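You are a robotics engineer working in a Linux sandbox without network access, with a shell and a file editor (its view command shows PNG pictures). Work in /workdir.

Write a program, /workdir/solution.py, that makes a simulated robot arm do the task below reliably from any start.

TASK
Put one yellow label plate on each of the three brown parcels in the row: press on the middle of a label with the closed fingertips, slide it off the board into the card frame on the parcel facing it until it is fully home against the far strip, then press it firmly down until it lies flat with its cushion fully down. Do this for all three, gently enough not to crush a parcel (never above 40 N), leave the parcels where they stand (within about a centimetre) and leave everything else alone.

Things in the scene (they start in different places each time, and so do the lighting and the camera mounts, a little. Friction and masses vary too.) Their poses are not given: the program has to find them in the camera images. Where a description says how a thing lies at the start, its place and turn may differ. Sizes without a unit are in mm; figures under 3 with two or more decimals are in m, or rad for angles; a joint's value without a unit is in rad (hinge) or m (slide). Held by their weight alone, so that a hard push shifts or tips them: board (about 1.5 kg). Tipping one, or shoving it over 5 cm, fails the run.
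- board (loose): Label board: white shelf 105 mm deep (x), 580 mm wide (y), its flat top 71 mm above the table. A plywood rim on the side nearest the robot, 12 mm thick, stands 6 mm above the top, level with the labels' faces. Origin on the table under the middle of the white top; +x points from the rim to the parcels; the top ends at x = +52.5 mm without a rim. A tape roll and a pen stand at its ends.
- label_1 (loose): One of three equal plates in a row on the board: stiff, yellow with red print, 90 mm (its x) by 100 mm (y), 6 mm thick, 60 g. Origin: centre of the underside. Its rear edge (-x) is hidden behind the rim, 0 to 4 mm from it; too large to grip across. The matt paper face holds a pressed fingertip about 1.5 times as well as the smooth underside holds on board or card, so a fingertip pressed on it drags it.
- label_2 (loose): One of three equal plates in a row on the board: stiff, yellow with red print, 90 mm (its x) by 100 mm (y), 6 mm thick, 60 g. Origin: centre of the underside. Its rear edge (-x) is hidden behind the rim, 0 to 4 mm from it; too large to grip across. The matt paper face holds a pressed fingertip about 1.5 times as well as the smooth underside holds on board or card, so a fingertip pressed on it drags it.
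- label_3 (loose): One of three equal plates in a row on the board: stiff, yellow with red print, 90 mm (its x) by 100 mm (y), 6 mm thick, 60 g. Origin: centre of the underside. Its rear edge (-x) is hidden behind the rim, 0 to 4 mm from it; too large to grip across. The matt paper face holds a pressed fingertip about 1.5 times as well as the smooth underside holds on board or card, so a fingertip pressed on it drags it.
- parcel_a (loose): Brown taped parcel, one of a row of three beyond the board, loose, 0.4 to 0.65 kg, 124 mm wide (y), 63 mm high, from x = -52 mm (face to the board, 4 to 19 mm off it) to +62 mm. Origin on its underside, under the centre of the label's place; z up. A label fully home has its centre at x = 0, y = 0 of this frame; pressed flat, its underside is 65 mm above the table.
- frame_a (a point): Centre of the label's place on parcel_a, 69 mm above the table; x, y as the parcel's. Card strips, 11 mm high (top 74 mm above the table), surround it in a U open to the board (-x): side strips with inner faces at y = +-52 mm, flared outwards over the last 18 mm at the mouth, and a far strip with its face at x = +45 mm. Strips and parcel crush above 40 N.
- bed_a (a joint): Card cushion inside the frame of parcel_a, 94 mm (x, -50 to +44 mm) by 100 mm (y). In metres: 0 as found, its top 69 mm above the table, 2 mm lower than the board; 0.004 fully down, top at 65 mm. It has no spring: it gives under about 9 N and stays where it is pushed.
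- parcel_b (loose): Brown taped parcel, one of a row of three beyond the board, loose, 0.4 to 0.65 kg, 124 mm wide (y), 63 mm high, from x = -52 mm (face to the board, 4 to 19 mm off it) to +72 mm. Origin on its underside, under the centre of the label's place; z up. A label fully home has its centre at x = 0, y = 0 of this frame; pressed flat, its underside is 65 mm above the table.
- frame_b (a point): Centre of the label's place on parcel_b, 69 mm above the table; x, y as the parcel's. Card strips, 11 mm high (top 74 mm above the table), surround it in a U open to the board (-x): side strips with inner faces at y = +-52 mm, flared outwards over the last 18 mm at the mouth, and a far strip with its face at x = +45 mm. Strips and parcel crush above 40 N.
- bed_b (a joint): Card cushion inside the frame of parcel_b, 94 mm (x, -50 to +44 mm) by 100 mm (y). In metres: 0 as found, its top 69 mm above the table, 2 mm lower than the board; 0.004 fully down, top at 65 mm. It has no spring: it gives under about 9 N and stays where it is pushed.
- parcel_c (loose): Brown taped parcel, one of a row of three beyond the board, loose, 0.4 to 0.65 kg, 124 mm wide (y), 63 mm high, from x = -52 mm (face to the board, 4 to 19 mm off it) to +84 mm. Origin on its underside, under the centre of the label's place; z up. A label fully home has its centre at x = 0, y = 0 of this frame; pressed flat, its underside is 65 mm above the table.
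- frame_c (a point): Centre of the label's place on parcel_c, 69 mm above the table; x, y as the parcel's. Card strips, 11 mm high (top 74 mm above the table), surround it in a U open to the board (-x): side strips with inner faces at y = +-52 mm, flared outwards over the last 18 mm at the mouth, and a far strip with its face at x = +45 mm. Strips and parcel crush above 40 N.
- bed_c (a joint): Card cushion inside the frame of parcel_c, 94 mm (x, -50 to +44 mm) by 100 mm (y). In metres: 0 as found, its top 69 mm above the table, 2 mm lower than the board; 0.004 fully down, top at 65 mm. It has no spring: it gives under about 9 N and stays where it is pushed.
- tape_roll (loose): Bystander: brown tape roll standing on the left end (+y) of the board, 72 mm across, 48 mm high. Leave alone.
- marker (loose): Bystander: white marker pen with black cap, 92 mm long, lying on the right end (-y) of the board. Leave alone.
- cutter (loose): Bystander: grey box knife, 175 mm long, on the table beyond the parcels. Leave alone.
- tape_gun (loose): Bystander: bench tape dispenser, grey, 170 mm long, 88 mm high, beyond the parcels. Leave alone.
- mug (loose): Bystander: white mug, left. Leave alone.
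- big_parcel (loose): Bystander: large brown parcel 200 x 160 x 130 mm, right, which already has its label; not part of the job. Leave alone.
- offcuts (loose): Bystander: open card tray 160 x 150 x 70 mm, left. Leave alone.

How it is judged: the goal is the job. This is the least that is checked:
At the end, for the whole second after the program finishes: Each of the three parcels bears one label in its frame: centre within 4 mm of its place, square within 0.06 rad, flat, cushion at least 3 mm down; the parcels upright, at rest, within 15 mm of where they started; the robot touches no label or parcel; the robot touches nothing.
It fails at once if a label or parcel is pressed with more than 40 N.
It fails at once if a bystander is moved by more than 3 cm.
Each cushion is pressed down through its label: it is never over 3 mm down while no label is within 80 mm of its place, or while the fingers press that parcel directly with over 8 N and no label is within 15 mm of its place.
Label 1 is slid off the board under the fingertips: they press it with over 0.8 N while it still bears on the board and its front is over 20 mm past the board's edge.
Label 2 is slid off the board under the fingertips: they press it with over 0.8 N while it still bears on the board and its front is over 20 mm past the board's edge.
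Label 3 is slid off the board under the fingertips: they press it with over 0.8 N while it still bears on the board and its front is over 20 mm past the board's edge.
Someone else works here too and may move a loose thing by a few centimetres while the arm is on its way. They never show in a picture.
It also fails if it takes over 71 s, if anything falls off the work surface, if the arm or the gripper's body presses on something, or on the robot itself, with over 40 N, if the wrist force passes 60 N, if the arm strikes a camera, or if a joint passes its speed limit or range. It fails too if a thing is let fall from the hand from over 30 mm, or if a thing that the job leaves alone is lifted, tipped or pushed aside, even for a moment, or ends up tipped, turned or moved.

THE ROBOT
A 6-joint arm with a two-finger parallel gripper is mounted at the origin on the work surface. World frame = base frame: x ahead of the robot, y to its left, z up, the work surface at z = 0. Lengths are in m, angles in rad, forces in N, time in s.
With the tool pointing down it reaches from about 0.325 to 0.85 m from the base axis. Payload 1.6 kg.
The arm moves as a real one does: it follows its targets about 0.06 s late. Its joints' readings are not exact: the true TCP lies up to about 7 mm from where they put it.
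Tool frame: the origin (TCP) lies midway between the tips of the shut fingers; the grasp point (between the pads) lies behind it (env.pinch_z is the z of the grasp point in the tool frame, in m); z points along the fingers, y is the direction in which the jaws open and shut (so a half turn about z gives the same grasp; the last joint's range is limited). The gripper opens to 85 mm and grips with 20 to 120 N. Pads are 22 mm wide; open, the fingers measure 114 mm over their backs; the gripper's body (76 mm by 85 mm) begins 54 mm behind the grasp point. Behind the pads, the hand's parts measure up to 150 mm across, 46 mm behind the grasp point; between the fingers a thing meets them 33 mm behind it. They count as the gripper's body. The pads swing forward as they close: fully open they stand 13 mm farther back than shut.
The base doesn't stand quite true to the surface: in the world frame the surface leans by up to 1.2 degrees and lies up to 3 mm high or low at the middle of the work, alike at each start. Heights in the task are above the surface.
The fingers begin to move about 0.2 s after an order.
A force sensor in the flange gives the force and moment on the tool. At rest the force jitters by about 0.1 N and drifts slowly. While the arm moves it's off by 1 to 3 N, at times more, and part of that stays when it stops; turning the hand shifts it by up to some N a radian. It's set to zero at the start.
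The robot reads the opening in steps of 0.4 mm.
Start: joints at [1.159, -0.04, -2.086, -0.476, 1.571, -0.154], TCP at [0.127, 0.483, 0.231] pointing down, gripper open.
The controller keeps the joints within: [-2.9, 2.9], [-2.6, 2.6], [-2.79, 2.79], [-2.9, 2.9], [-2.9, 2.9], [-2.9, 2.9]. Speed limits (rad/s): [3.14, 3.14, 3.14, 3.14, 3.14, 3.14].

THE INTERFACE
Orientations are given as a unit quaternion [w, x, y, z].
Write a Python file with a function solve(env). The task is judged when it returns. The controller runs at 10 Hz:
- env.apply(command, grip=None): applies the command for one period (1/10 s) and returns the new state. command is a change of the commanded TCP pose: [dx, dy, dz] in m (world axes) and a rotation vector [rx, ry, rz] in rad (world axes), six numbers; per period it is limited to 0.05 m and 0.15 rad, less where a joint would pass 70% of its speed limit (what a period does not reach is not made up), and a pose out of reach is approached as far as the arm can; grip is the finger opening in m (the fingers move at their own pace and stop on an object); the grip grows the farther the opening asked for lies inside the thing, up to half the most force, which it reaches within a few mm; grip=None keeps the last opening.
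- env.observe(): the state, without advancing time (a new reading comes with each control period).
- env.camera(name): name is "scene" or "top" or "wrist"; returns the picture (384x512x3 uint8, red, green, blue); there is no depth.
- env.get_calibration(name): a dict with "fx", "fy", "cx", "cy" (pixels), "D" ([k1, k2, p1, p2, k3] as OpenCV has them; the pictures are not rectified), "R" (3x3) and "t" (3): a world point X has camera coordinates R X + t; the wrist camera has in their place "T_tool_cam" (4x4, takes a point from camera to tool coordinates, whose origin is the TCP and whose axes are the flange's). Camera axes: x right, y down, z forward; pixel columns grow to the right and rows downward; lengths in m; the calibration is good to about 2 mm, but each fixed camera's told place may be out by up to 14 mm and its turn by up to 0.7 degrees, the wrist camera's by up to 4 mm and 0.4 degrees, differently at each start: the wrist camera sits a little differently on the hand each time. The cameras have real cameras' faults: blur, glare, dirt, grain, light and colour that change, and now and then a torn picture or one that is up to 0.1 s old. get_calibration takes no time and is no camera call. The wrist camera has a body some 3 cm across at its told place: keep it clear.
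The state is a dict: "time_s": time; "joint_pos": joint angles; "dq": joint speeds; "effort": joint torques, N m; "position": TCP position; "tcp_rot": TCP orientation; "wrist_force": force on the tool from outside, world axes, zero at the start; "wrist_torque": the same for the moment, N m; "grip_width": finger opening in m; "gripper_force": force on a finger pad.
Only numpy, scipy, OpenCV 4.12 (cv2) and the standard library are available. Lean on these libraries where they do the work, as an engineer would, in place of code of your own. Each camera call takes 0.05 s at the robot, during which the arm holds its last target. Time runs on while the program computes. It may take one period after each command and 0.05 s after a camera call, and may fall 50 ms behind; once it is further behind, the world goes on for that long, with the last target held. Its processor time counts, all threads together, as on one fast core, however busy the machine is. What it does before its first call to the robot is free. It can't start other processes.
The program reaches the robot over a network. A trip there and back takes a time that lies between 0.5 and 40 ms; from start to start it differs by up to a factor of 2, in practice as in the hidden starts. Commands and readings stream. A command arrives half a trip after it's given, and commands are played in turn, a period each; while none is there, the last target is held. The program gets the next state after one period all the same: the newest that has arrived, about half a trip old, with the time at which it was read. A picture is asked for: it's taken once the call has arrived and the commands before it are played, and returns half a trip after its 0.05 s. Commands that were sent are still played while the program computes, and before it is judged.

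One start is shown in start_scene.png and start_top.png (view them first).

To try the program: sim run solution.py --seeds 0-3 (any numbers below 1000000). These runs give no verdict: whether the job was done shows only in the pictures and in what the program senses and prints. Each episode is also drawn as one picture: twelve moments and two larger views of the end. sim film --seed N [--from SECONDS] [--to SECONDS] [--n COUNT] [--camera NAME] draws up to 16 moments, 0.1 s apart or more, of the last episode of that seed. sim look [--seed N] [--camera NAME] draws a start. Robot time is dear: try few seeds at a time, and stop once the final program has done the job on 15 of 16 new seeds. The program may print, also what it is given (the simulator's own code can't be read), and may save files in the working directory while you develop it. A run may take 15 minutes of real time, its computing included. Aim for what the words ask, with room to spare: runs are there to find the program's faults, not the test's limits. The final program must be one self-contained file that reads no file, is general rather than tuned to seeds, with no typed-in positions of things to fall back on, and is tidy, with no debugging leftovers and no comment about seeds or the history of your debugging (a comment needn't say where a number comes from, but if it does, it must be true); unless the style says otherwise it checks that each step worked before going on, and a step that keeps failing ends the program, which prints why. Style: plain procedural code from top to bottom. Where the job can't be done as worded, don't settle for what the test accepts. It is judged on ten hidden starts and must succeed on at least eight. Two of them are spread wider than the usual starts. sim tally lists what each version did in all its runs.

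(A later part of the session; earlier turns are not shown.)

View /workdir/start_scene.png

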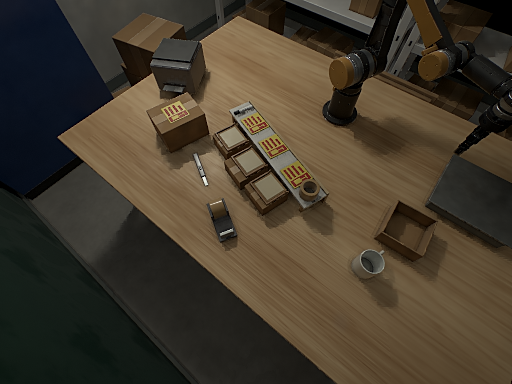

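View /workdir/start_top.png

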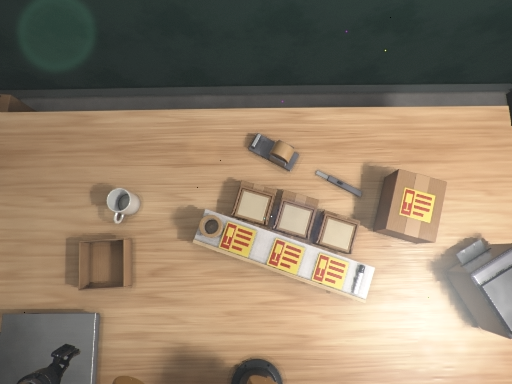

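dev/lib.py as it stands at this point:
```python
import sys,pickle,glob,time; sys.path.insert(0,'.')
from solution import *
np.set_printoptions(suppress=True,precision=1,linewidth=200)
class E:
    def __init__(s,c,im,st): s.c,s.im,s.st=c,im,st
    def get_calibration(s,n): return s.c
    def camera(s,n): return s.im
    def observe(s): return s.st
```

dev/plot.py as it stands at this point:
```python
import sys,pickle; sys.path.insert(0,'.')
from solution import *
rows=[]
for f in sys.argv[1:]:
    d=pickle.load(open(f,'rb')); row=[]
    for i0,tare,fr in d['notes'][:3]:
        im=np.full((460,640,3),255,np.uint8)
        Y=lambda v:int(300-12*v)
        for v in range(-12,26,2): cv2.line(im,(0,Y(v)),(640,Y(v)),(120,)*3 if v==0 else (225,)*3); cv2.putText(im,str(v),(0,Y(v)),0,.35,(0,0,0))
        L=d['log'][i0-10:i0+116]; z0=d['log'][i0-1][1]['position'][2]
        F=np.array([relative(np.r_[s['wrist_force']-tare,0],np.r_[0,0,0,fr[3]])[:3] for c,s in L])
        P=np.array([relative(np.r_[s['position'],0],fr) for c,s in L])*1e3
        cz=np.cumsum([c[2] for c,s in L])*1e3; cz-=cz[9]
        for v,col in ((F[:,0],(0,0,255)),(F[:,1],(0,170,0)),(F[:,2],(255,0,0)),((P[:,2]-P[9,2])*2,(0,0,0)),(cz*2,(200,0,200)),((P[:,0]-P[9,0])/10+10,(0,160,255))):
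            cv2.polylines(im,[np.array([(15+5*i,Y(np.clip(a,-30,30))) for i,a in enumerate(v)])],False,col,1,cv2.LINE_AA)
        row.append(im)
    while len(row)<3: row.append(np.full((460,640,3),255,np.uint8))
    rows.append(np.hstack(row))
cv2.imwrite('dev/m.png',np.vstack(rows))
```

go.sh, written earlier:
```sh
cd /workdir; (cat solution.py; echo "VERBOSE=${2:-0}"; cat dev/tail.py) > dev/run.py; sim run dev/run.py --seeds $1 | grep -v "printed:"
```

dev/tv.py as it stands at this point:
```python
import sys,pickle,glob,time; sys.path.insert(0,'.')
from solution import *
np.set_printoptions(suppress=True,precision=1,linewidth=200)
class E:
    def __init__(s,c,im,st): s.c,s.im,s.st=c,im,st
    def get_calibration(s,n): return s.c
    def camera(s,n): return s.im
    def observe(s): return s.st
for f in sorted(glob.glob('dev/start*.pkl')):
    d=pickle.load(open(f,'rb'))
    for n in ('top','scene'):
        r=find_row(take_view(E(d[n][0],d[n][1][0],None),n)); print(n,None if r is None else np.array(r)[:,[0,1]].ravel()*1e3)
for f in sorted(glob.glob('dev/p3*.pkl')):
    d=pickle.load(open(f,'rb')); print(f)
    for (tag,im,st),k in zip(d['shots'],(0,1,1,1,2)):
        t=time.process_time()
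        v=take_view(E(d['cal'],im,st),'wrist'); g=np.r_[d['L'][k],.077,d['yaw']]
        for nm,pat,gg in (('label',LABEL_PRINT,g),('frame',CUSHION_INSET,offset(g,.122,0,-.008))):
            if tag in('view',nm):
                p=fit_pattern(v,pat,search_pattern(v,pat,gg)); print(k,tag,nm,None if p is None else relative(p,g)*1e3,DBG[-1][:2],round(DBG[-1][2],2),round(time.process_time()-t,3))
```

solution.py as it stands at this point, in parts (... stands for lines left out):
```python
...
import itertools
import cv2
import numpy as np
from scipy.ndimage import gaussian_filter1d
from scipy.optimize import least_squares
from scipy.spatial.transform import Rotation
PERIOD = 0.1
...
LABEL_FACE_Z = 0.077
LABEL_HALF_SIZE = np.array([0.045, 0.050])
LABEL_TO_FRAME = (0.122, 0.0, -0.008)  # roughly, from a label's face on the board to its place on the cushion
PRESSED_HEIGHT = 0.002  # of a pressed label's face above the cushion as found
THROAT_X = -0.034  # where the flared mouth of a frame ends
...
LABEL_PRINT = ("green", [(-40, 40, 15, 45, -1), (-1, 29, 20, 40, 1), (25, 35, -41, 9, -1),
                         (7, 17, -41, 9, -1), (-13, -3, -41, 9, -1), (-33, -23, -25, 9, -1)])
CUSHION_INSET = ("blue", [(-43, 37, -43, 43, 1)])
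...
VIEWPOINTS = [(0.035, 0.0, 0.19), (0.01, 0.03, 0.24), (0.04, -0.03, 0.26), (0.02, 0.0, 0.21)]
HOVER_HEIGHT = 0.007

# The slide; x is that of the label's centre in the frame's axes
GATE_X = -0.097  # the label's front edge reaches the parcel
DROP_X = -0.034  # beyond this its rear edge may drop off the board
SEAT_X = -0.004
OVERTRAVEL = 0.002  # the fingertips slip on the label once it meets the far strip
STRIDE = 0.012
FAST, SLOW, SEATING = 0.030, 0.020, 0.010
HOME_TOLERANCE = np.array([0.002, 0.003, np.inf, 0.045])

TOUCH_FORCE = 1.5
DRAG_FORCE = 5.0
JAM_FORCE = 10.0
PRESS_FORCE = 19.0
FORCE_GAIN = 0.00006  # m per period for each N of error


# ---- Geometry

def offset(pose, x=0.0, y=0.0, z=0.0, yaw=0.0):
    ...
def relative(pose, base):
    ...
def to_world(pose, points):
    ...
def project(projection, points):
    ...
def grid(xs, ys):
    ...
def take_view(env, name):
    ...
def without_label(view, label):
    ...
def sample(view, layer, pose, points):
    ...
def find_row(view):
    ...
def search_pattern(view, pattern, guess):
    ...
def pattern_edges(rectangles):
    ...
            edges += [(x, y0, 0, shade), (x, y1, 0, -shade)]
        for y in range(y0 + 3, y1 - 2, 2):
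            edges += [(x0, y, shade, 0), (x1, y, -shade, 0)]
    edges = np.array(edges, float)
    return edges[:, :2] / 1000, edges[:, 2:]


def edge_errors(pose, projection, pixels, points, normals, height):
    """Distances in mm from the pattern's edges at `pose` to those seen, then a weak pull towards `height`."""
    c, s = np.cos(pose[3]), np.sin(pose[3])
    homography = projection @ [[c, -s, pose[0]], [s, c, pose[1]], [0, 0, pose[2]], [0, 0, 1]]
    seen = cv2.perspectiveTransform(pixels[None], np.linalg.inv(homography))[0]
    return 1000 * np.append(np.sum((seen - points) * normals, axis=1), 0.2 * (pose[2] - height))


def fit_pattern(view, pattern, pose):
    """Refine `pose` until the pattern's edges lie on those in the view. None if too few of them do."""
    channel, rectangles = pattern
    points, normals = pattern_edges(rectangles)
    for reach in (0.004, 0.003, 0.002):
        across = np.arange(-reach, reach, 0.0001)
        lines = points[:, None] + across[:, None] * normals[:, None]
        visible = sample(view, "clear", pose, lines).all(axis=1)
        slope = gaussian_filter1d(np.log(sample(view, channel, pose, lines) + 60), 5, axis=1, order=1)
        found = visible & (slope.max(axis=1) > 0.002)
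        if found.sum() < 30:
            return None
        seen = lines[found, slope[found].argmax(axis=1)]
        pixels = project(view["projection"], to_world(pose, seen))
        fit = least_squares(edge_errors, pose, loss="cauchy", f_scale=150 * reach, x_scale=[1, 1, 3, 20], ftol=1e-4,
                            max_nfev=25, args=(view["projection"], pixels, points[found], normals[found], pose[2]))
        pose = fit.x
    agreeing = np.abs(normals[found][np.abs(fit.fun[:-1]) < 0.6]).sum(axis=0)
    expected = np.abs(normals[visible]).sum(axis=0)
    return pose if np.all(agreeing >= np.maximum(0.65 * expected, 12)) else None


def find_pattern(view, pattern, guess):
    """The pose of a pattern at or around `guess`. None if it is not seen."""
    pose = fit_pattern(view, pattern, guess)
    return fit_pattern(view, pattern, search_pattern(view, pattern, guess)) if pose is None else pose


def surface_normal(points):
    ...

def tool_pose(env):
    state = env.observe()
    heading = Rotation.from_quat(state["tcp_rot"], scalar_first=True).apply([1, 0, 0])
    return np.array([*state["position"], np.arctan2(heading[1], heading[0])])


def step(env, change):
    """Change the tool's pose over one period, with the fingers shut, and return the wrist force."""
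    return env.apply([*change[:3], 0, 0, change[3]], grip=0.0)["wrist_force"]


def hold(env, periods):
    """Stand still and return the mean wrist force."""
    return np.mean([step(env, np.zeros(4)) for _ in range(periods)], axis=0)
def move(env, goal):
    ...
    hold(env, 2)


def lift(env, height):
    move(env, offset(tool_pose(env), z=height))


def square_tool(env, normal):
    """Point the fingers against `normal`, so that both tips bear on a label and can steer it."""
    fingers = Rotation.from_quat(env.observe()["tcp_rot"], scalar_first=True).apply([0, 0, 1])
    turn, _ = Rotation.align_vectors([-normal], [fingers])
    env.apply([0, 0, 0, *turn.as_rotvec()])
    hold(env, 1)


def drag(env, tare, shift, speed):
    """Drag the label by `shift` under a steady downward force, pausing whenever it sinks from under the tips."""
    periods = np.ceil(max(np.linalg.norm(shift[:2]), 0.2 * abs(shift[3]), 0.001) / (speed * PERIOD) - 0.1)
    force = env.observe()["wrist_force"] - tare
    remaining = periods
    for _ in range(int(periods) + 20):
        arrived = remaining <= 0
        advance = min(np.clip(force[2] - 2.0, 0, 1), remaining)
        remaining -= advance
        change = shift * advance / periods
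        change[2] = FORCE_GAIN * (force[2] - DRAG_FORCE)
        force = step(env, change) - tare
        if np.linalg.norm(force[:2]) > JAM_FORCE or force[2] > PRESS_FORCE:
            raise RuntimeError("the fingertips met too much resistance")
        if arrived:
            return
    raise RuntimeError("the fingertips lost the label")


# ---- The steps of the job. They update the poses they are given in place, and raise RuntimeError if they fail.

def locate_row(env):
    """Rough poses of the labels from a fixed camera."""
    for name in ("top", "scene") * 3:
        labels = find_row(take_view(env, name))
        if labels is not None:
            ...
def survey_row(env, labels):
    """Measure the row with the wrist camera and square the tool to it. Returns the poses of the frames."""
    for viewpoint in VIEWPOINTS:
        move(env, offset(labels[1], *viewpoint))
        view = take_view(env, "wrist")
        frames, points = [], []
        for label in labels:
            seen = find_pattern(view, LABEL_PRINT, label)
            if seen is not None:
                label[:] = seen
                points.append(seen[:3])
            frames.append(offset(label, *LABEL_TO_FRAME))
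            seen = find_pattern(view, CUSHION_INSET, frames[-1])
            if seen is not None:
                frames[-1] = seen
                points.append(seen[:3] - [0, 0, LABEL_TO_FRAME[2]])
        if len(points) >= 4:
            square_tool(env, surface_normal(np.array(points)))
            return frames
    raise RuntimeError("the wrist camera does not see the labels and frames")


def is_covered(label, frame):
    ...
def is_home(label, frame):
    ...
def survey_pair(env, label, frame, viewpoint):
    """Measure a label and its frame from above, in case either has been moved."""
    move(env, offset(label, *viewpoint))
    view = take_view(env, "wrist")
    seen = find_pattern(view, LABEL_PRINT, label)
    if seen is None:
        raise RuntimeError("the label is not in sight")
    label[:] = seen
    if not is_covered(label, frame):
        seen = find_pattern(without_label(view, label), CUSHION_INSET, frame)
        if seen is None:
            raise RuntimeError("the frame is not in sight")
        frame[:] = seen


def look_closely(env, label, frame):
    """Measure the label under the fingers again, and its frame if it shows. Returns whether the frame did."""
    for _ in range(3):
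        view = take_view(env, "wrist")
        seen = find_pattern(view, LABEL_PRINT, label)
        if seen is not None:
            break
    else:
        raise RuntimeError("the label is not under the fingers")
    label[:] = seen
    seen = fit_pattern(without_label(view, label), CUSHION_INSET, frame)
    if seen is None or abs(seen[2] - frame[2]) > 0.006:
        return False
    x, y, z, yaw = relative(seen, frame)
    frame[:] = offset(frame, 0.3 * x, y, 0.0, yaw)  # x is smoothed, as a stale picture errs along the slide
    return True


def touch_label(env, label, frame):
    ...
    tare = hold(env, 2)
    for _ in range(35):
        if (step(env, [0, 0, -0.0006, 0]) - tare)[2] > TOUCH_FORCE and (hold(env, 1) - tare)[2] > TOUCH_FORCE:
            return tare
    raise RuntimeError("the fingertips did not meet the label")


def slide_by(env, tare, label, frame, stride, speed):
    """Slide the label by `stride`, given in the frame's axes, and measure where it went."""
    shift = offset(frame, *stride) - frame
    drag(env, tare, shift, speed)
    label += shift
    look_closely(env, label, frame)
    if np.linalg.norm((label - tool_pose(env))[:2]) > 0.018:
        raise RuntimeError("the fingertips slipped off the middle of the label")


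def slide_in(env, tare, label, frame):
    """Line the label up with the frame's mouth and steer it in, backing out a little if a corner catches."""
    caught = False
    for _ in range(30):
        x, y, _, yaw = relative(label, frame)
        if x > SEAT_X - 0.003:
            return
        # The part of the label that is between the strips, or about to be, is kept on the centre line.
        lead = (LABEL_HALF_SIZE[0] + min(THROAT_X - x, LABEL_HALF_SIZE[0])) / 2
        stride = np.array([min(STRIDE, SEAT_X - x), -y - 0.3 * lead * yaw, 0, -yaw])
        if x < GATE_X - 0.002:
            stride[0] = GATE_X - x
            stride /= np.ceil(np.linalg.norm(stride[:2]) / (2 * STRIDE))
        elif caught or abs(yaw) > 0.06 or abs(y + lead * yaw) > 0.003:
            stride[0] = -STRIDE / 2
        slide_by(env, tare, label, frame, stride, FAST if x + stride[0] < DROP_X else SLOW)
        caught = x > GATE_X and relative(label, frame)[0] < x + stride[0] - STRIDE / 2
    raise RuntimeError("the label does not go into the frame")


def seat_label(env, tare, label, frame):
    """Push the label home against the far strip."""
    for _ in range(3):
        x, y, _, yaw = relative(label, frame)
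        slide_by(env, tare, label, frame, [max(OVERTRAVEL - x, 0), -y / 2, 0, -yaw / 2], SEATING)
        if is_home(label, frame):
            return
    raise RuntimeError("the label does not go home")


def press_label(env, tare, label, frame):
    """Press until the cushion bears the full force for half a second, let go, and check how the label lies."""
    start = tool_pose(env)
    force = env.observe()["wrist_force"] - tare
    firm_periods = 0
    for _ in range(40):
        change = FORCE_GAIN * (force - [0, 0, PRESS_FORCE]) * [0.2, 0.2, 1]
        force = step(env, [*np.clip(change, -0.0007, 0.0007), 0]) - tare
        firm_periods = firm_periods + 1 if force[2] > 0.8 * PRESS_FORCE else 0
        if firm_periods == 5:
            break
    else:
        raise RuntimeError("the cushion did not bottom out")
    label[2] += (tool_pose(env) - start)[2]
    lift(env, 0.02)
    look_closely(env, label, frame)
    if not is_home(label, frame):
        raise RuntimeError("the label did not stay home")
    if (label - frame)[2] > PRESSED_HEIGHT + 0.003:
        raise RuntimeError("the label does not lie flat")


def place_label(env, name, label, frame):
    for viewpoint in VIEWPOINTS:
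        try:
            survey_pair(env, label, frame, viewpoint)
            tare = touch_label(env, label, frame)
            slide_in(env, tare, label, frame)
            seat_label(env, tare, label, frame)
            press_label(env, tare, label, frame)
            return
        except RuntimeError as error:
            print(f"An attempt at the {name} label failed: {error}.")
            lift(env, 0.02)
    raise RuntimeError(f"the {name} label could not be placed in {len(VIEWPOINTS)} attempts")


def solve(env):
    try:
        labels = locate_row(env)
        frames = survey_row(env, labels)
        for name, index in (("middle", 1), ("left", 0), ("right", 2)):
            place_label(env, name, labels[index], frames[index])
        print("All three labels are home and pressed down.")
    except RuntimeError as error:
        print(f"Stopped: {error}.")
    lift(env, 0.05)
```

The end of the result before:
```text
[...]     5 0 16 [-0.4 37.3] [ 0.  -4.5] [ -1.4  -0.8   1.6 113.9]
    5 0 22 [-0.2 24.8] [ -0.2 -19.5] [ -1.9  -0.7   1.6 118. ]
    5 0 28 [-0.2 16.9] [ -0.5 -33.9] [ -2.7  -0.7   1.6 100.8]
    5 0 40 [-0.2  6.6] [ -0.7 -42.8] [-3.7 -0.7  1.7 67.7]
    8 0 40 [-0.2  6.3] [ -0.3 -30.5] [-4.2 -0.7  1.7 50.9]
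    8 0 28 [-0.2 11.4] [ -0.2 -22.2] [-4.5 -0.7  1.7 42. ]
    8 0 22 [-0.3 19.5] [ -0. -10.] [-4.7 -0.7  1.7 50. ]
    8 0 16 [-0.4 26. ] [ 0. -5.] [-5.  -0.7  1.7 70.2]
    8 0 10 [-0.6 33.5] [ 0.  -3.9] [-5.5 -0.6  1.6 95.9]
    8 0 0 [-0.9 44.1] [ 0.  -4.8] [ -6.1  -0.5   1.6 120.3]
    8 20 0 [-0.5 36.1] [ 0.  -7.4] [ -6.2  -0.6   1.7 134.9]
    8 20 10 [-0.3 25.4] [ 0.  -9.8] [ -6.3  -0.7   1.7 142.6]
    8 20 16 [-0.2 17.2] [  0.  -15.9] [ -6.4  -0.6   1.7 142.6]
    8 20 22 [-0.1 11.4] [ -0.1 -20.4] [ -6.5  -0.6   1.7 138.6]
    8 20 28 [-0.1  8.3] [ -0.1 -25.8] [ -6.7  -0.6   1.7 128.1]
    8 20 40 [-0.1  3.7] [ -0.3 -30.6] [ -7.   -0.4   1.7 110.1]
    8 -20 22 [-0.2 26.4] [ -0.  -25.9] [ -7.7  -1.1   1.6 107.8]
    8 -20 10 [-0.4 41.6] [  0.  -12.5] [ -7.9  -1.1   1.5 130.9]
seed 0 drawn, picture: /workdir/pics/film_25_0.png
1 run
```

```bash
cd /workdir; cat > dev/t3.py <<'E'
from lib import *
d=pickle.load(open('dev/log_59491.pkl','rb')); i0,tare,fr=d['notes'][0]
L=d['log'][i0-1:i0+92]
C=np.cumsum([c[:3] for c,s in L],0); P=np.array([s['position'] for c,s in L]); C+=P[0]-C[0]
for i,(c,p,(_,s)) in enumerate(zip(C,P,L)):
    a=relative(np.r_[c,0],fr)[:3]*1e3;b=relative(np.r_[p,0],fr)[:3]*1e3
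    print(i,'%.2f'%s['time_s'],a,b,b-a,relative(np.r_[s['wrist_force']-tare,0],np.r_[0,0,0,fr[3]])[:3],'%.1f'%(s['joint_pos'][0]*1e3))
E
python3 dev/t3.py
```

```text
0 6.56 [-122.7   -8.8    7.7] [-122.7   -8.8    7.7] [0. 0. 0.] [-1.  -0.3  2.7] 108.2
1 6.66 [-120.9   -8.1    7.6] [-122.2   -8.6    7.6] [-1.3 -0.5 -0. ] [-3.2 -1.   8.2] 108.7
2 6.76 [-118.3   -7.1    7.8] [-120.    -7.7    7.6] [-1.7 -0.6 -0.2] [-2.1 -0.8  5.5] 110.0
3 6.86 [-115.7   -6.2    7.8] [-117.5   -6.8    7.6] [-1.8 -0.6 -0.2] [-1.8  0.1  4.6] 111.6
4 6.96 [-113.1   -5.2    7.8] [-115.    -5.8    7.6] [-1.8 -0.6 -0.2] [-2.4 -0.1  4.9] 113.1
5 7.06 [-110.5   -4.3    7.8] [-112.4   -4.9    7.5] [-1.8 -0.6 -0.2] [-1.9 -0.8  4.3] 114.6
6 7.16 [-109.8   -4.     7.7] [-110.7   -4.3    7.5] [-1.  -0.3 -0.2] [-2.3 -0.4  4.4] 115.6
7 7.26 [-109.8   -4.     7.7] [-110.3   -4.2    7.5] [-0.6 -0.1 -0.2] [-2.4 -0.7  4.9] 115.8
8 7.41 [-107.1   -3.     7.7] [-108.9   -3.6    7.5] [-1.8 -0.6 -0.2] [-2.4 -1.2  4.9] 116.6
9 7.51 [-104.5   -1.9    7.7] [-106.3   -2.6    7.5] [-1.8 -0.6 -0.2] [-2.4 -1.   4.8] 118.2
10 7.61 [-101.8   -0.9    7.7] [-103.6   -1.6    7.4] [-1.8 -0.6 -0.3] [-2.2 -0.5  4.2] 119.8
11 7.71 [-99.1   0.1   7.7] [-100.9   -0.5    7.4] [-1.8 -0.6 -0.3] [-1.7 -0.6  4.6] 121.4
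12 7.81 [-96.5   1.1   7.6] [-98.3   0.5   7.4] [-1.8 -0.6 -0.3] [-2.  -0.4  4.8] 123.0
13 7.91 [-96.5   1.1   7.6] [-97.    1.    7.3] [-0.5 -0.1 -0.3] [-1.8 -0.8  4.6] 123.7
14 8.06 [-93.5   1.2   7.6] [-95.4   1.3   7.3] [-1.9  0.1 -0.3] [-2.9  0.5  4.9] 123.9
15 8.16 [-90.5   1.2   7.6] [-92.5   1.7   7.3] [-2.   0.4 -0.3] [-1.6  0.1  4.4] 124.1
16 8.26 [-87.5   1.3   7.5] [-89.6   2.    7.3] [-2.1  0.7 -0.3] [-2.6 -0.2  4.5] 124.2
17 8.36 [-84.5   1.3   7.5] [-86.6   2.3   7.3] [-2.1  1.  -0.3] [-2.4 -0.4  4.5] 124.3
18 8.46 [-84.5   1.3   7.5] [-85.2   2.4   7.2] [-0.7  1.1 -0.2] [-2.4  0.1  4.8] 124.2
19 8.61 [-81.5   1.    7.5] [-83.7   2.7   7.2] [-2.2  1.7 -0.3] [-2.4  0.3  4.5] 124.6
20 8.71 [-78.5   0.7   7.4] [-80.9   3.1   7.2] [-2.4  2.4 -0.3] [-2.3 -0.2  4.4] 124.4
21 8.81 [-75.5   0.3   7.4] [-77.9   2.9   7.2] [-2.4  2.6 -0.3] [-2.3  0.2  5.2] 123.3
22 8.91 [-72.5  -0.    7.4] [-74.9   2.8   7.2] [-2.4  2.8 -0.3] [-2.8 -0.1  4.1] 122.2
23 9.01 [-72.5  -0.    7.4] [-73.5   2.7   7.1] [-1.   2.7 -0.2] [-2.3  0.5  4.4] 121.4
24 9.16 [-69.5  -0.4   7.3] [-71.8   2.3   7.1] [-2.3  2.7 -0.2] [-2.3  0.5  5.1] 120.3
25 9.26 [-66.5  -0.8   7.3] [-68.7   1.7   7.1] [-2.2  2.6 -0.2] [-2.2  0.9  4.9] 118.9
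26 9.36 [-63.5  -1.2   7.3] [-65.7   1.3   7.1] [-2.2  2.5 -0.2] [-2.4  0.2  4.6] 117.7
27 9.46 [-60.5  -1.6   7.3] [-62.7   0.8   7.1] [-2.2  2.5 -0.2] [-2.2  0.6  4.1] 116.5
28 9.56 [-60.5  -1.6   7.2] [-61.2   0.5   7.1] [-0.8  2.2 -0.2] [-1.7  1.2  5. ] 115.8
29 9.71 [-57.5  -1.7   7.2] [-59.6   0.3   7. ] [-2.1  2.  -0.2] [-2.2  0.7  5.2] 115.4
30 9.81 [-54.5  -1.7   7.2] [-56.6   0.2   7. ] [-2.1  1.8 -0.2] [-2.  -0.1  4.8] 114.8
31 9.91 [-51.5  -1.7   7.2] [-53.6  -0.1   6.9] [-2.1  1.5 -0.3] [-2.1  0.5  3.8] 114.1
32 10.01 [-48.5  -1.7   7.2] [-50.4  -0.6   6.8] [-2.   1.  -0.4] [-1.7  0.5  3.6] 113.0
33 10.11 [-48.5  -1.7   7.1] [-48.9  -1.    6.7] [-0.4  0.6 -0.3] [-1.8  1.   4.1] 112.2
34 10.27 [-45.5  -1.3   7. ] [-47.2  -1.3   6.7] [-1.7  0.  -0.3] [-1.5 -0.   3.9] 111.9
35 10.37 [-42.5  -1.    6.9] [-44.1  -1.2   6.6] [-1.7 -0.3 -0.4] [-1.7 -0.   3.5] 111.7
36 10.47 [-39.5  -0.6   6.9] [-41.1  -1.1   6.5] [-1.6 -0.5 -0.4] [-1.6  0.2  3.3] 111.7
37 10.57 [-36.5  -0.3   6.8] [-38.   -0.9   6.4] [-1.5 -0.7 -0.3] [-1.8  0.3  2.6] 111.7
38 10.67 [-36.5  -0.3   6.6] [-36.5  -0.9   6.3] [-0.  -0.6 -0.3] [-1.8  0.3  3.7] 111.4
39 10.82 [-34.5  -0.1   6.5] [-35.5  -0.8   6.3] [-1.  -0.8 -0.2] [-2.1  0.5  3.6] 111.7
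40 10.92 [-32.5   0.2   6.5] [-33.4  -0.7   6.3] [-1.  -0.9 -0.2] [-1.8  0.4  3.8] 111.7
41 11.02 [-30.5   0.4   6.4] [-31.4  -0.6   6.2] [-0.9 -1.  -0.2] [-2.1  0.2  4.1] 111.8
42 11.12 [-28.5   0.6   6.3] [-29.4  -0.4   6.1] [-0.9 -1.  -0.2] [-2.1  0.1  4.2] 112.2
43 11.22 [-26.5   0.8   6.3] [-27.4  -0.2   6.1] [-0.9 -1.  -0.2] [-2.2  0.   4.7] 112.5
44 11.32 [-24.5   1.    6.3] [-25.5   0.2   6. ] [-1.  -0.8 -0.2] [-2.1  0.5  4.5] 112.5
45 11.42 [-24.5   1.    6.2] [-24.5   0.2   6. ] [-0.  -0.7 -0.2] [-2.1  0.2  4.5] 112.3
46 11.57 [-22.5   1.    6.2] [-23.5   0.4   6. ] [-1.  -0.6 -0.2] [-2.3 -0.   4.1] 112.4
47 11.67 [-20.5   1.    6.1] [-21.6   0.6   5.9] [-1.1 -0.4 -0.2] [-2.5 -0.5  4.1] 112.4
48 11.77 [-18.5   1.    6.1] [-19.6   0.8   5.8] [-1.1 -0.2 -0.3] [-1.4  0.1  3.6] 112.3
49 11.87 [-16.5   1.    6. ] [-18.1   0.6   4.9] [-1.7 -0.5 -1.1] [-1.1  0.2 -0.1] 111.7
50 11.97 [-16.5   1.    5.7] [-17.    0.4   4.9] [-0.5 -0.7 -0.8] [-0.2 -0.3  0.4] 111.1
51 12.07 [-16.5   1.    5.4] [-17.    0.3   4.8] [-0.5 -0.7 -0.7] [-1.  -0.5  1.9] 111.1
52 12.17 [-16.5   1.    5.2] [-16.9   0.3   4.7] [-0.4 -0.7 -0.5] [-1.5 -0.3  2.2] 111.1
53 12.27 [-16.    1.    5.1] [-16.5   0.5   4.7] [-0.5 -0.5 -0.4] [-1.6 -0.2  2.4] 111.3
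54 12.37 [-15.2   1.    4.9] [-15.7   0.7   4.7] [-0.6 -0.3 -0.2] [-1.9 -0.2  2.5] 111.5
55 12.47 [-14.1   1.    4.8] [-14.6   0.9   4.7] [-0.5 -0.1 -0. ] [-1.7  0.2  2.7] 111.6
56 12.57 [-12.6   1.    4.6] [-13.2   1.    4.7] [-0.6 -0.   0.1] [-1.8  0.2  3.4] 111.6
57 12.67 [-12.5   1.    4.5] [-12.5   1.1   4.7] [0.  0.1 0.1] [-2.4  0.4  4.2] 111.6
58 12.77 [-12.5   1.    4.5] [-12.4   1.1   4.6] [0.1 0.1 0.1] [-2.7  0.2  4.9] 111.6
59 12.92 [-10.8   0.8   4.5] [-11.6   1.2   4.6] [-0.8  0.4  0.1] [-2.6  0.2  5.2] 111.7
60 13.02 [-9.   0.6  4.5] [-9.9  1.4  4.6] [-0.9  0.7  0.1] [-2.7 -0.5  4.8] 111.7
61 13.12 [-7.3  0.4  4.5] [-8.3  1.5  4.6] [-1.   1.1  0.1] [-2.5  0.3  4.8] 111.7
62 13.22 [-5.6  0.2  4.5] [-6.6  1.7  4.6] [-1.   1.5  0.1] [-2.2 -0.2  5.1] 111.7
63 13.32 [-3.8  0.   4.5] [-4.9  1.8  4.6] [-1.1  1.8  0.1] [-2.3  0.6  4.7] 111.7
64 13.42 [-2.1 -0.2  4.5] [-3.3  1.9  4.6] [-1.2  2.   0.1] [-2.7 -0.   4.6] 111.5
65 13.52 [-2.1 -0.2  4.4] [-2.4  1.8  4.6] [-0.4  2.   0.1] [-2.6  0.6  5.2] 111.2
66 13.67 [-1.2 -0.3  4.4] [-2.   1.9  4.6] [-0.8  2.2  0.1] [-2.4 -0.1  5.1] 111.3
67 13.77 [-0.3 -0.4  4.5] [-1.1  1.8  4.5] [-0.9  2.3  0.1] [-2.3  0.4  4.5] 111.1
68 13.87 [ 0.7 -0.6  4.4] [-0.2  1.8  4.5] [-0.9  2.4  0.1] [-2.3  0.5  4.5] 111.0
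69 13.97 [ 1.6 -0.7  4.4] [0.7 1.8 4.5] [-0.9  2.5  0.1] [-3.   0.3  4.5] 110.9
70 14.07 [ 2.5 -0.9  4.4] [1.6 1.8 4.5] [-0.9  2.7  0.2] [-2.9  0.1  5.2] 110.8
71 14.17 [ 3.4 -1.   4.4] [2.4 1.8 4.5] [-1.   2.8  0.1] [-3.   0.1  5.7] 110.4
72 14.27 [ 4.3 -1.1  4.4] [3.3 1.8 4.5] [-1.   3.   0.1] [-3.   0.1  5.1] 110.1
73 14.37 [ 4.3 -1.1  4.4] [3.7 1.8 4.5] [-0.6  3.   0.1] [-3.7  0.1  5.2] 109.9
74 14.52 [ 4.3 -1.1  3.7] [3.7 1.8 4.3] [-0.5  3.   0.6] [-5.1  0.1  8.6] 109.9
75 14.62 [ 4.2 -1.1  3.1] [3.7 1.8 3.8] [-0.5  3.   0.7] [-5.2  0.1  8.5] 109.9
76 14.72 [ 4.1 -1.1  2.5] [3.9 1.8 3.4] [-0.3  3.   0.9] [-5.6 -0.2  8.9] 109.9
77 14.82 [ 4.1 -1.1  1.9] [4.  1.9 2.9] [-0.   3.   1.1] [-4.4 -0.2  8.4] 109.9
78 14.92 [ 4.  -1.1  1.2] [4.2 1.9 2.5] [0.1 3.  1.3] [-5.4  0.2  8.8] 110.0
79 15.02 [ 4.  -1.1  0.6] [4.3 1.9 2.1] [0.3 3.  1.4] [-5.7 -0.7  9. ] 109.9
80 15.12 [ 3.9 -1.1  0. ] [4.5 1.9 1.7] [0.6 3.  1.7] [-4.9 -0.2  8.9] 109.9
81 15.22 [ 3.8 -1.1 -0.6] [4.6 1.9 1.3] [0.8 3.  1.8] [-5.5 -0.2  8.7] 110.0
82 15.32 [ 3.8 -1.1 -1.2] [4.6 1.9 0.7] [0.8 3.  1.9] [-4.9  0.   8.4] 109.9
83 15.42 [ 3.7 -1.1 -1.8] [4.7 1.9 0.4] [1.  3.  2.2] [-5.5 -0.4 11.2] 109.9
84 15.52 [ 3.6 -1.1 -2.3] [4.9 1.9 0.3] [1.3 3.  2.6] [-7.9 -0.5 14. ] 110.0
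85 15.62 [ 3.5 -1.1 -2.6] [5.1 1.9 0.3] [1.6 3.  2.9] [-5.7 -0.4 13.1] 109.9
86 15.72 [ 3.5 -1.1 -3. ] [5.2 1.9 0.2] [1.7 3.1 3.2] [-9.4 -0.7 16.8] 109.9
87 15.82 [ 3.4 -1.2 -3.1] [5.2 1.9 0.2] [1.8 3.1 3.3] [-9.6 -0.8 17.2] 110.0
88 15.92 [ 3.3 -1.2 -3.2] [5.2 1.9 0.2] [1.9 3.1 3.4] [-9.1 -0.5 17.3] 110.0
89 16.02 [ 3.1 -1.2 -3.3] [5.2 1.9 0.2] [2.  3.1 3.5] [-8.4 -0.6 17.1] 109.9
90 16.12 [ 3.  -1.2 -3.4] [5.1 1.9 0.2] [2.1 3.1 3.6] [-8.3 -0.6 17. ] 110.0
91 16.22 [ 3.  -1.2 -1.5] [5.1 1.9 0.3] [2.  3.1 1.8] [-4.9 -0.5 14.4] 109.9
92 16.32 [ 3.  -1.2  3.5] [3.5 1.6 0.8] [ 0.5  2.8 -2.7] [ 0.4  1.2 -0.2] 109.0
```

```bash
cd /workdir; python3 - <<'E'
s=open('solution.py').read()
def rep(a,b):
    global s
    assert s.count(a)==1,a
    s=s.replace(a,b)
rep('''DRAG_FORCE = 5.0
''','''STEER_FORCE = 8.0  # while the board bears much of it
SEAT_FORCE = 5.5  # on the cushion alone, which must not give yet
''')
rep('''FAST, SLOW, SEATING = 0.030, 0.020, 0.010
''','''STEER_SPEED, DROP_SPEED, SEAT_SPEED = 0.030, 0.020, 0.010
''')
rep('''of error

''','''of error
TRACK_GAIN = 0.6  # share of the sideways error corrected each period, to take up the play in the joints

# A label follows a turn of the hand best when the front edges of the pads pull it
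# and the hand leans on the pad at the outside of the turn.
PITCH = 0.012
BANK_GAIN = 0.6
MAX_BANK = 0.022

''')
rep('''def edge_errors(pose, projection, pixels, points, normals, height):
    """Distances in mm from the pattern's edges at `pose` to those seen, then a weak pull towards `height`."""''',
'''def edge_errors(pose, projection, pixels, points, normals, guess):
    """Distances in mm from the pattern's edges at `pose` to those seen, then a weak pull towards `guess`."""''')
rep("0.2 * (pose[2] - height))","0.2 * (pose - guess)[:3])")
rep('''def fit_pattern(view, pattern, pose):
    """Refine `pose` until the pattern's edges lie on those in the view. None if too few of them do."""''',
'''def fit_pattern(view, pattern, guess):
    """The pose close to `guess` that lays the pattern's edges on those in the view. None if too few agree."""''')
rep("    for reach in (0.004,","    pose = guess\n    for reach in (0.004,")
rep('''        slope = gaussian''','''        if visible.sum() < 30:
            return None
        slope = gaussian''')
rep('''        found = visible & (slope.max(axis=1) > 0.002)
''','''        strength = slope.max(axis=1)
        found = visible & (strength > max(0.003, 0.25 * np.percentile(strength[visible], 75)))
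''')
rep("normals[found], pose[2]))","normals[found], guess))")
rep('''    return pose if np.all(agreeing >= np.maximum(0.65 * expected, 12)) else None''',
'''    close = np.all(np.abs(pose - guess) < [0.012, 0.012, 0.02, 0.12])
    return pose if close and np.all(agreeing >= np.maximum(0.62 * expected, 8)) else None''')
rep('''    """The pose of a pattern at or around `guess`. None if it is not seen."""
    pose = fit_pattern(view, pattern, guess)
    return fit_pattern(view, pattern, search_pattern(view, pattern, guess)) if pose is None else pose
''','''    """The pose of a pattern around `guess`. None if it is not seen."""
    pose = fit_pattern(view, pattern, search_pattern(view, pattern, guess))
    return fit_pattern(view, pattern, guess) if pose is None else pose


def find_frame(view, label, guess):
    """The pose of the frame around `guess`. None if no cushion is seen there at about the right height."""
    frame = find_pattern(without_label(view, label), CUSHION_INSET, guess)
    return frame if frame is not None and abs(frame[2] - label[2] - LABEL_TO_FRAME[2]) < 0.007 else None
''')
a=s.index("def square_tool"); b=s.index("# ---- The steps")
s=s[:a]+'''def aim_tool(env, normal):
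    """Set the fingers square to the surface with this normal, but for the forward pitch."""
    fingers = Rotation.from_quat(env.observe()["tcp_rot"], scalar_first=True).apply([0, 0, 1])
    yaw = tool_pose(env)[3]
    turn, _ = Rotation.align_vectors([-normal - PITCH * np.array([np.cos(yaw), np.sin(yaw), 0])], [fingers])
    env.apply([0, 0, 0, *turn.as_rotvec()])


def drag(env, tare, shift, roll, speed, load):
    """Drag the label by `shift` under the downward force `load`, pausing whenever it sinks from under the tips."""
    length = max(np.linalg.norm(shift[:2]), 0.001)
    periods = np.ceil(max(length, 0.2 * abs(shift[3])) / (speed * PERIOD) - 0.1)
    sideways = np.array([-shift[1], shift[0], 0, 0]) / length
    start = tool_pose(env)
    force = env.observe()["wrist_force"] - tare
    remaining = periods
    for _ in range(int(periods) + 20):
        arrived = remaining <= 0
        advance = min(np.clip(force[2] - 2.5, 0, 1), remaining)
        remaining -= advance
        change = shift * advance / periods - TRACK_GAIN * sideways * (sideways @ (tool_pose(env) - start))
        change[2] = FORCE_GAIN * (force[2] - load)
        force = step(env, change, roll * advance / periods) - tare
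        if np.linalg.norm(force[:2]) > JAM_FORCE or force[2] > PRESS_FORCE:
            raise RuntimeError("the fingertips met too much resistance")
        if arrived:
            return
    raise RuntimeError("the fingertips lost the label")


'''+s[b:]
rep('''def step(env, change):
    """Change the tool's pose over one period, with the fingers shut, and return the wrist force."""
    return env.apply([*change[:3], 0, 0, change[3]], grip=0.0)["wrist_force"]''',
'''def step(env, change, roll=0.0):
    """Change the tool's pose and its roll over one period, with the fingers shut. Returns the wrist force."""
    yaw = tool_pose(env)[3]
    return env.apply([*change[:3], roll * np.cos(yaw), roll * np.sin(yaw), change[3]], grip=0.0)["wrist_force"]''')
rep('''"""Measure the row with the wrist camera and square the tool to it. Returns the poses of the frames."""''','''"""Measure the row with the wrist camera. Returns the poses of the frames and the surface's normal."""''')
rep("find_pattern(view, CUSHION_INSET, frames[-1])","find_frame(view, label, frames[-1])")
rep('''            square_tool(env, surface_normal(np.array(points)))
            return frames
''','''            return frames, surface_normal(np.array(points))
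''')
rep("seen = find_pattern(without_label(view, label), CUSHION_INSET, frame)","seen = find_frame(view, label, frame)")
rep('''        seen = find_pattern(view, LABEL_PRINT, label)
        if seen is not None:
            break''','''        seen = fit_pattern(view, LABEL_PRINT, label)
        if seen is None:
            seen = find_pattern(view, LABEL_PRINT, label)
        if seen is not None and abs(seen[2] - label[2]) < 0.006:
            break''')
rep("abs(seen[2] - frame[2]) > 0.006:","np.abs(seen - frame)[:3].max() > 0.006:")
rep("offset(frame, 0.3 * x, y, 0.0, yaw)  # x is smoothed, as a stale picture errs along the slide","offset(frame, 0.3 * x, y, 0.3 * z, yaw)  # one picture, which may be stale, is less sure of x and z")
rep('''def slide_by(env, tare, label, frame, stride, speed):''','''def slide_by(env, tare, label, frame, stride, roll, speed, load):''')
rep("drag(env, tare, shift, speed)\n    label","drag(env, tare, shift, roll, speed, load)\n    label")
rep("    caught = False\n","    caught, bank = False, 0.0\n")
rep('''        slide_by(env, tare, label, frame, stride, FAST if x + stride[0] < DROP_X else SLOW)
''','''        roll = np.clip(-BANK_GAIN * yaw, -MAX_BANK, MAX_BANK) - bank
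        bank += roll
        speed, load = (STEER_SPEED, STEER_FORCE) if x + stride[0] < DROP_X else (DROP_SPEED, SEAT_FORCE)
        slide_by(env, tare, label, frame, stride, roll, speed, load)
''')
rep('''    if np.linalg.norm((label - tool_pose(env))[:2]) > 0.018:
        raise RuntimeError("the fingertips slipped off the middle of the label")''',
'''    slip = label - tool_pose(env)
    if np.linalg.norm(slip[:2]) > 0.018 or abs(slip[3]) > 0.35:
        raise RuntimeError("the label slipped too far under the fingertips")''')
rep("-yaw / 2], SEATING)","-yaw / 2], 0, SEAT_SPEED, SEAT_FORCE)")
rep('''    lift(env, 0.02)
    look_closely''','''    for _ in range(3):  # the hand springs back as it is unloaded, which would pull the label off the far strip
        step(env, offset(frame, x=0.0008, z=0.0015) - frame)
    lift(env, 0.015)
    look_closely''')
rep("def place_label(env, name, label, frame):","def place_label(env, name, label, frame, normal):")
rep("            tare = touch_label","            aim_tool(env, normal)\n            tare = touch_label")
rep("frames = survey_row","frames, normal = survey_row")
rep("frames[index])","frames[index], normal)")
open('solution.py','w').write(s)
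E
cat > dev/tv.py <<'E'
from lib import *
rng=np.random.default_rng(0); n=bad=miss=0
for f in sorted(glob.glob('dev/p3*.pkl')):
    d=pickle.load(open(f,'rb'))
    for i,k in ((0,0),(1,1),(4,2)):
        tag,im,st=d['shots'][i]; v=take_view(E(d['cal'],im,st),'wrist'); g=np.r_[d['L'][k],.077,d['yaw']]
        l=find_pattern(v,LABEL_PRINT,g); fr=find_frame(v,l,offset(l,*LABEL_TO_FRAME))
        for j in range(15):
            e=rng.uniform(-1,1,4)*[.04,.04,.01,.15]
            for nm,p,t in (('l',find_pattern(v,LABEL_PRINT,l+e),l),('f',find_frame(v,l,fr+e),fr),('lfit',fit_pattern(v,LABEL_PRINT,l+e/2),l),('ffit',fit_pattern(v,CUSHION_INSET,fr+e/3),fr)):
                n+=1
                if p is None:
                    if len(nm)==1: miss+=1; print('miss',f,k,nm,e*1e3)
                elif abs(p-t)[:2].max()>.001: bad+=1; print('BAD',f,k,nm,(p-t)*1e3)
print(n,bad,miss)
E
OMP_NUM_THREADS=1 python3 dev/tv.py | tail -30; bash dev/go.sh 0-2 1; python3 dev/plot.py dev/log_89292.pkl dev/log_59491.pkl dev/log_32633.pkl
```

View /workdir/dev/m.png

```text
seed 0: stopped at 2.65 s: the program stopped with an error, or used up its computing time (2.65 s, 0.1 s of it while the program computed)
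  peaks (forces smoothed over 0.04 s; joint_speed as a share of its limit): {'wrist_N': 0.96, 'joint_speed': 0.41}
    Traceback (most recent call last):
      File "/workdir/dev/run.py", line 522, in solve
        try: _solve(p)
             ~~~~~~^^^
      File "/workdir/dev/run.py", line 481, in solve
        frames, normal = survey_row(env, labels)
                         ~~~~~~~~~~^^^^^^^^^^^^^
      File "/workdir/dev/run.py", line 505, in survey_row
        l0=l.copy(); r=_row(env,l); print('row',l[1]*1e3,'corr',((l-l0)[:,:2]*1e3).ravel()); return r
                       ~~~~^^^^^^^
      File "/workdir/dev/run.py", line 319, in survey_row
        seen = find_pattern(view, LABEL_PRINT, label)
      File "/workdir/dev/run.py", line 221, in find_pattern
        pose = fit_pattern(view, pattern, search_pattern(view, pattern, guess))
      File "/workdir/dev/run.py", line 213, in fit_pattern
        agreeing = np.abs(normals[found][np.abs(fit.fun[:-1]) < 0.6]).sum(axis=0)
                          ~~~~~~~~~~~~~~^^^^^^^^^^^^^^^^^^^^^^^^^^^^
    IndexError: boolean index did not match indexed array along axis 0; size of axis is 334 but size of corresponding boolean axis is 336
    /workdir/dev/log_89292.pkl shots 3 looks 0
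seed 1: stopped at 2.35 s: the program stopped with an error, or used up its computing time (2.35 s, 0.1 s of it while the program computed)
  peaks (forces smoothed over 0.04 s; joint_speed as a share of its limit): {'wrist_N': 0.96, 'joint_speed': 0.29}
    Traceback (most recent call last):
      File "/workdir/dev/run.py", line 522, in solve
        try: _solve(p)
             ~~~~~~^^^
      File "/workdir/dev/run.py", line 481, in solve
        frames, normal = survey_row(env, labels)
                         ~~~~~~~~~~^^^^^^^^^^^^^
      File "/workdir/dev/run.py", line 505, in survey_row
        l0=l.copy(); r=_row(env,l); print('row',l[1]*1e3,'corr',((l-l0)[:,:2]*1e3).ravel()); return r
                       ~~~~^^^^^^^
      File "/workdir/dev/run.py", line 319, in survey_row
        seen = find_pattern(view, LABEL_PRINT, label)
      File "/workdir/dev/run.py", line 221, in find_pattern
        pose = fit_pattern(view, pattern, search_pattern(view, pattern, guess))
      File "/workdir/dev/run.py", line 213, in fit_pattern
        agreeing = np.abs(normals[found][np.abs(fit.fun[:-1]) < 0.6]).sum(axis=0)
                          ~~~~~~~~~~~~~~^^^^^^^^^^^^^^^^^^^^^^^^^^^^
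    IndexError: boolean index did not match indexed array along axis 0; size of axis is 334 but size of corresponding boolean axis is 336
    /workdir/dev/log_59491.pkl shots 3 looks 0
seed 2: stopped at 2.55 s: the program stopped with an error, or used up its computing time (2.55 s, 0.1 s of it while the program computed)
  peaks (forces smoothed over 0.04 s; joint_speed as a share of its limit): {'wrist_N': 0.96, 'joint_speed': 0.4}
    Traceback (most recent call last):
      File "/workdir/dev/run.py", line 522, in solve
        try: _solve(p)
             ~~~~~~^^^
      File "/workdir/dev/run.py", line 481, in solve
        frames, normal = survey_row(env, labels)
                         ~~~~~~~~~~^^^^^^^^^^^^^
      File "/workdir/dev/run.py", line 505, in survey_row
        l0=l.copy(); r=_row(env,l); print('row',l[1]*1e3,'corr',((l-l0)[:,:2]*1e3).ravel()); return r
                       ~~~~^^^^^^^
      File "/workdir/dev/run.py", line 319, in survey_row
        seen = find_pattern(view, LABEL_PRINT, label)
      File "/workdir/dev/run.py", line 221, in find_pattern
        pose = fit_pattern(view, pattern, search_pattern(view, pattern, guess))
      File "/workdir/dev/run.py", line 213, in fit_pattern
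        agreeing = np.abs(normals[found][np.abs(fit.fun[:-1]) < 0.6]).sum(axis=0)
                          ~~~~~~~~~~~~~~^^^^^^^^^^^^^^^^^^^^^^^^^^^^
    IndexError: boolean index did not match indexed array along axis 0; size of axis is 334 but size of corresponding boolean axis is 336
    /workdir/dev/log_32633.pkl shots 3 looks 0
seed 0 drawn, picture: /workdir/pics/film_28_0.png
seed 1 drawn, picture: /workdir/pics/film_28_1.png
seed 2 drawn, picture: /workdir/pics/film_28_2.png
3 run
Traceback (most recent call last):
  File "/workdir/dev/tv.py", line 7, in <module>
    l=find_pattern(v,LABEL_PRINT,g); fr=find_frame(v,l,offset(l,*LABEL_TO_FRAME))
  File "/workdir/solution.py", line 221, in find_pattern
    pose = fit_pattern(view, pattern, search_pattern(view, pattern, guess))
  File "/workdir/solution.py", line 213, in fit_pattern
    agreeing = np.abs(normals[found][np.abs(fit.fun[:-1]) < 0.6]).sum(axis=0)
                      ~~~~~~~~~~~~~~^^^^^^^^^^^^^^^^^^^^^^^^^^^^
IndexError: boolean index did not match indexed array along axis 0; size of axis is 176 but size of corresponding boolean axis is 178
```

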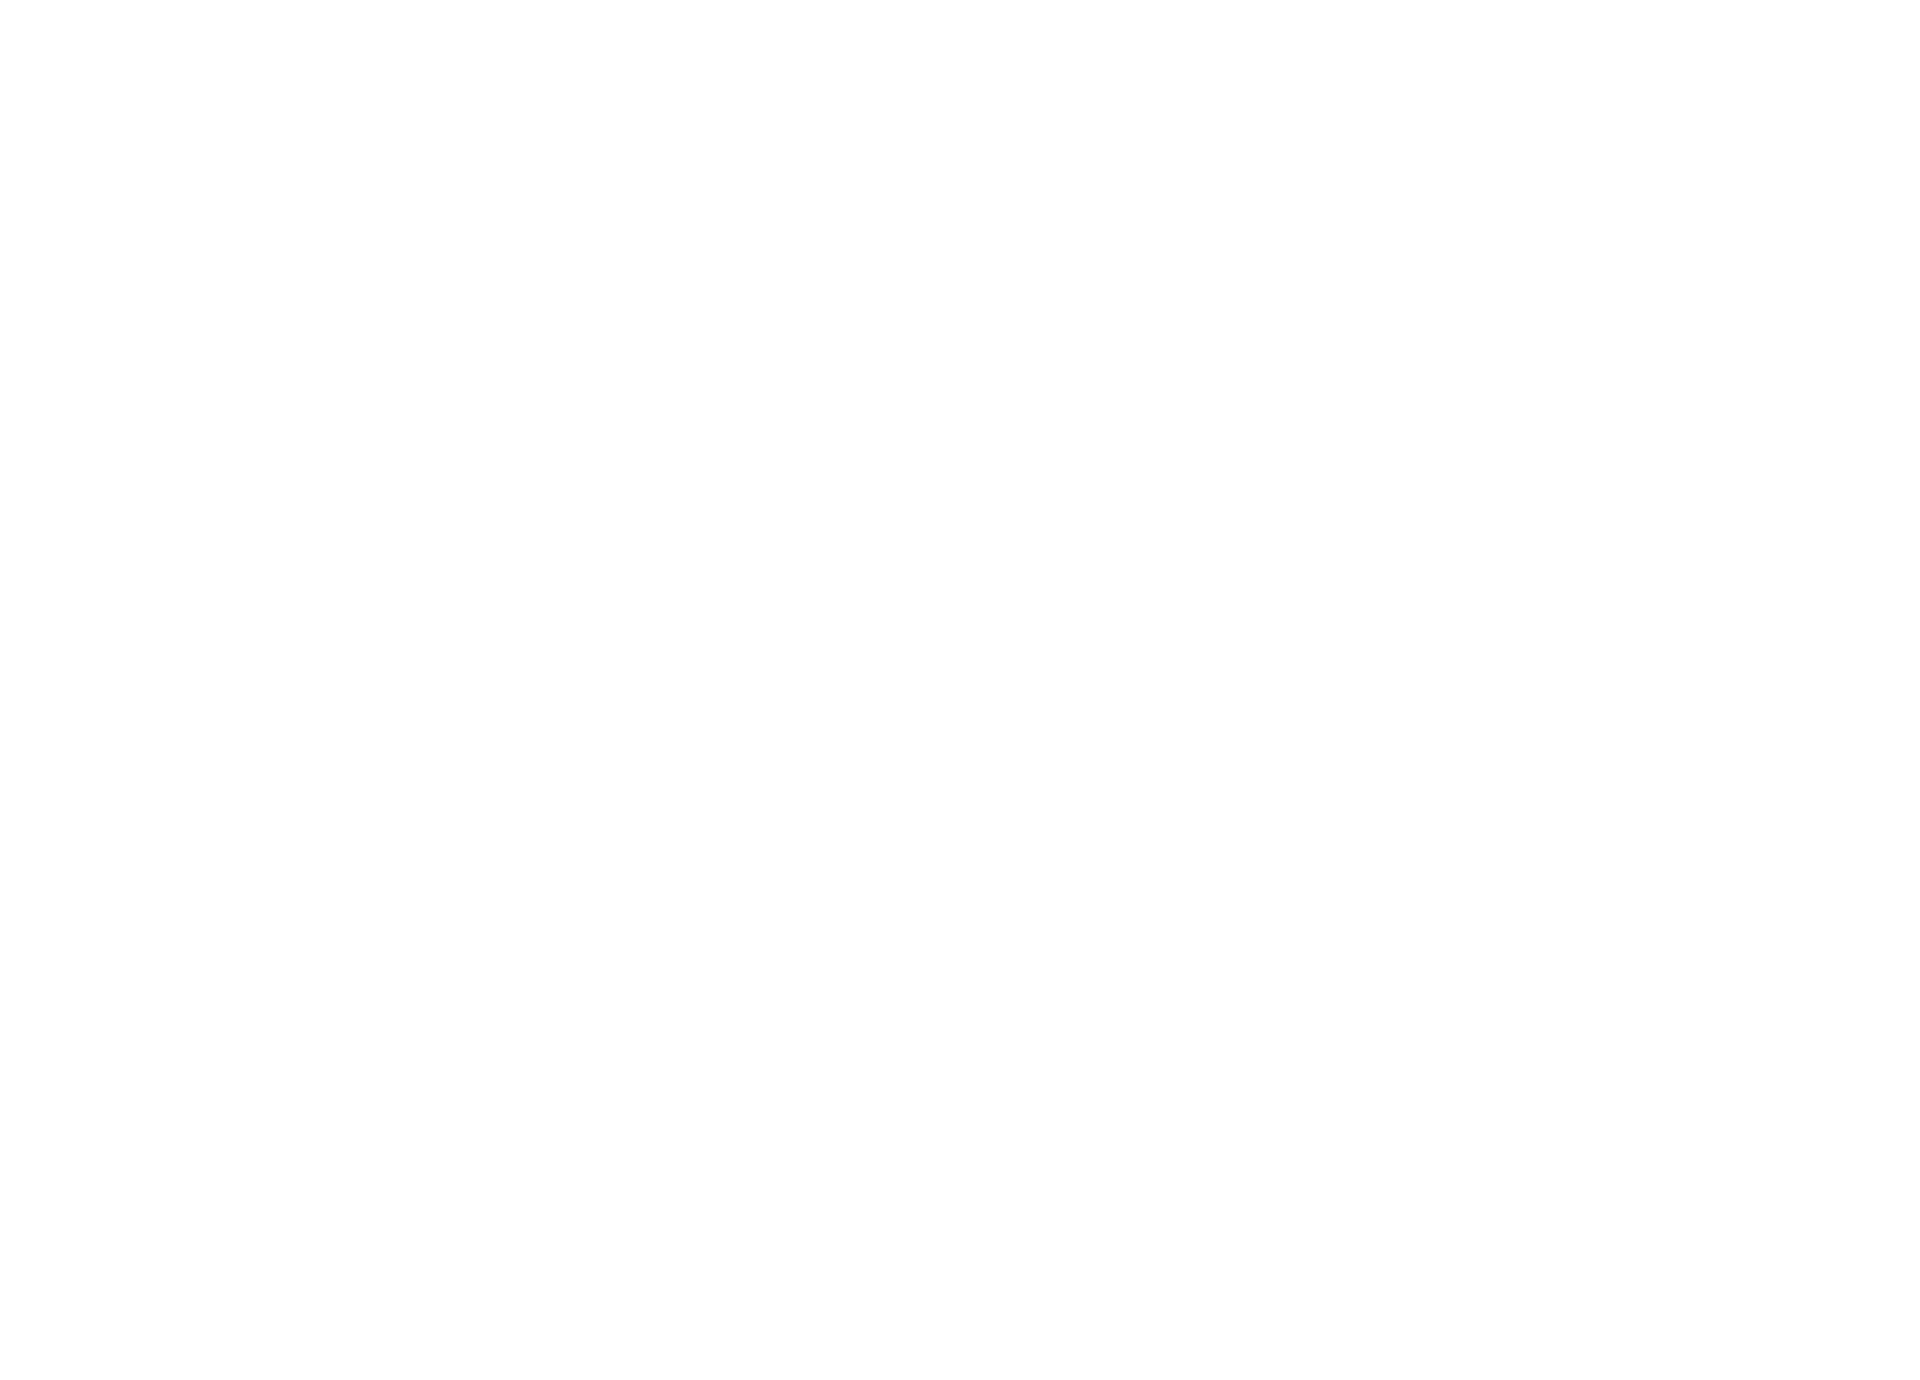

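```bash
cd /workdir; sed -i 's/fit.fun\[:-1\]/fit.fun[:len(pixels)]/' solution.py; OMP_NUM_THREADS=1 python3 dev/tv.py | tail -30
```

```text
BAD dev/p3_420_88.pkl 0 ffit [ 3.  -1.9 22.6  0.7]
BAD dev/p3_452_220.pkl 0 lfit [-18.3   0.6  -0.6   0.3]
BAD dev/p3_452_220.pkl 1 lfit [-18.5   0.9  -1.    1.3]
BAD dev/p3_456_148.pkl 1 lfit [-18.   -2.3  -0.1   5.1]
miss dev/p3_496_100.pkl 1 f [-28.1 -32.4   9.4  50.1]
1080 4 1
```

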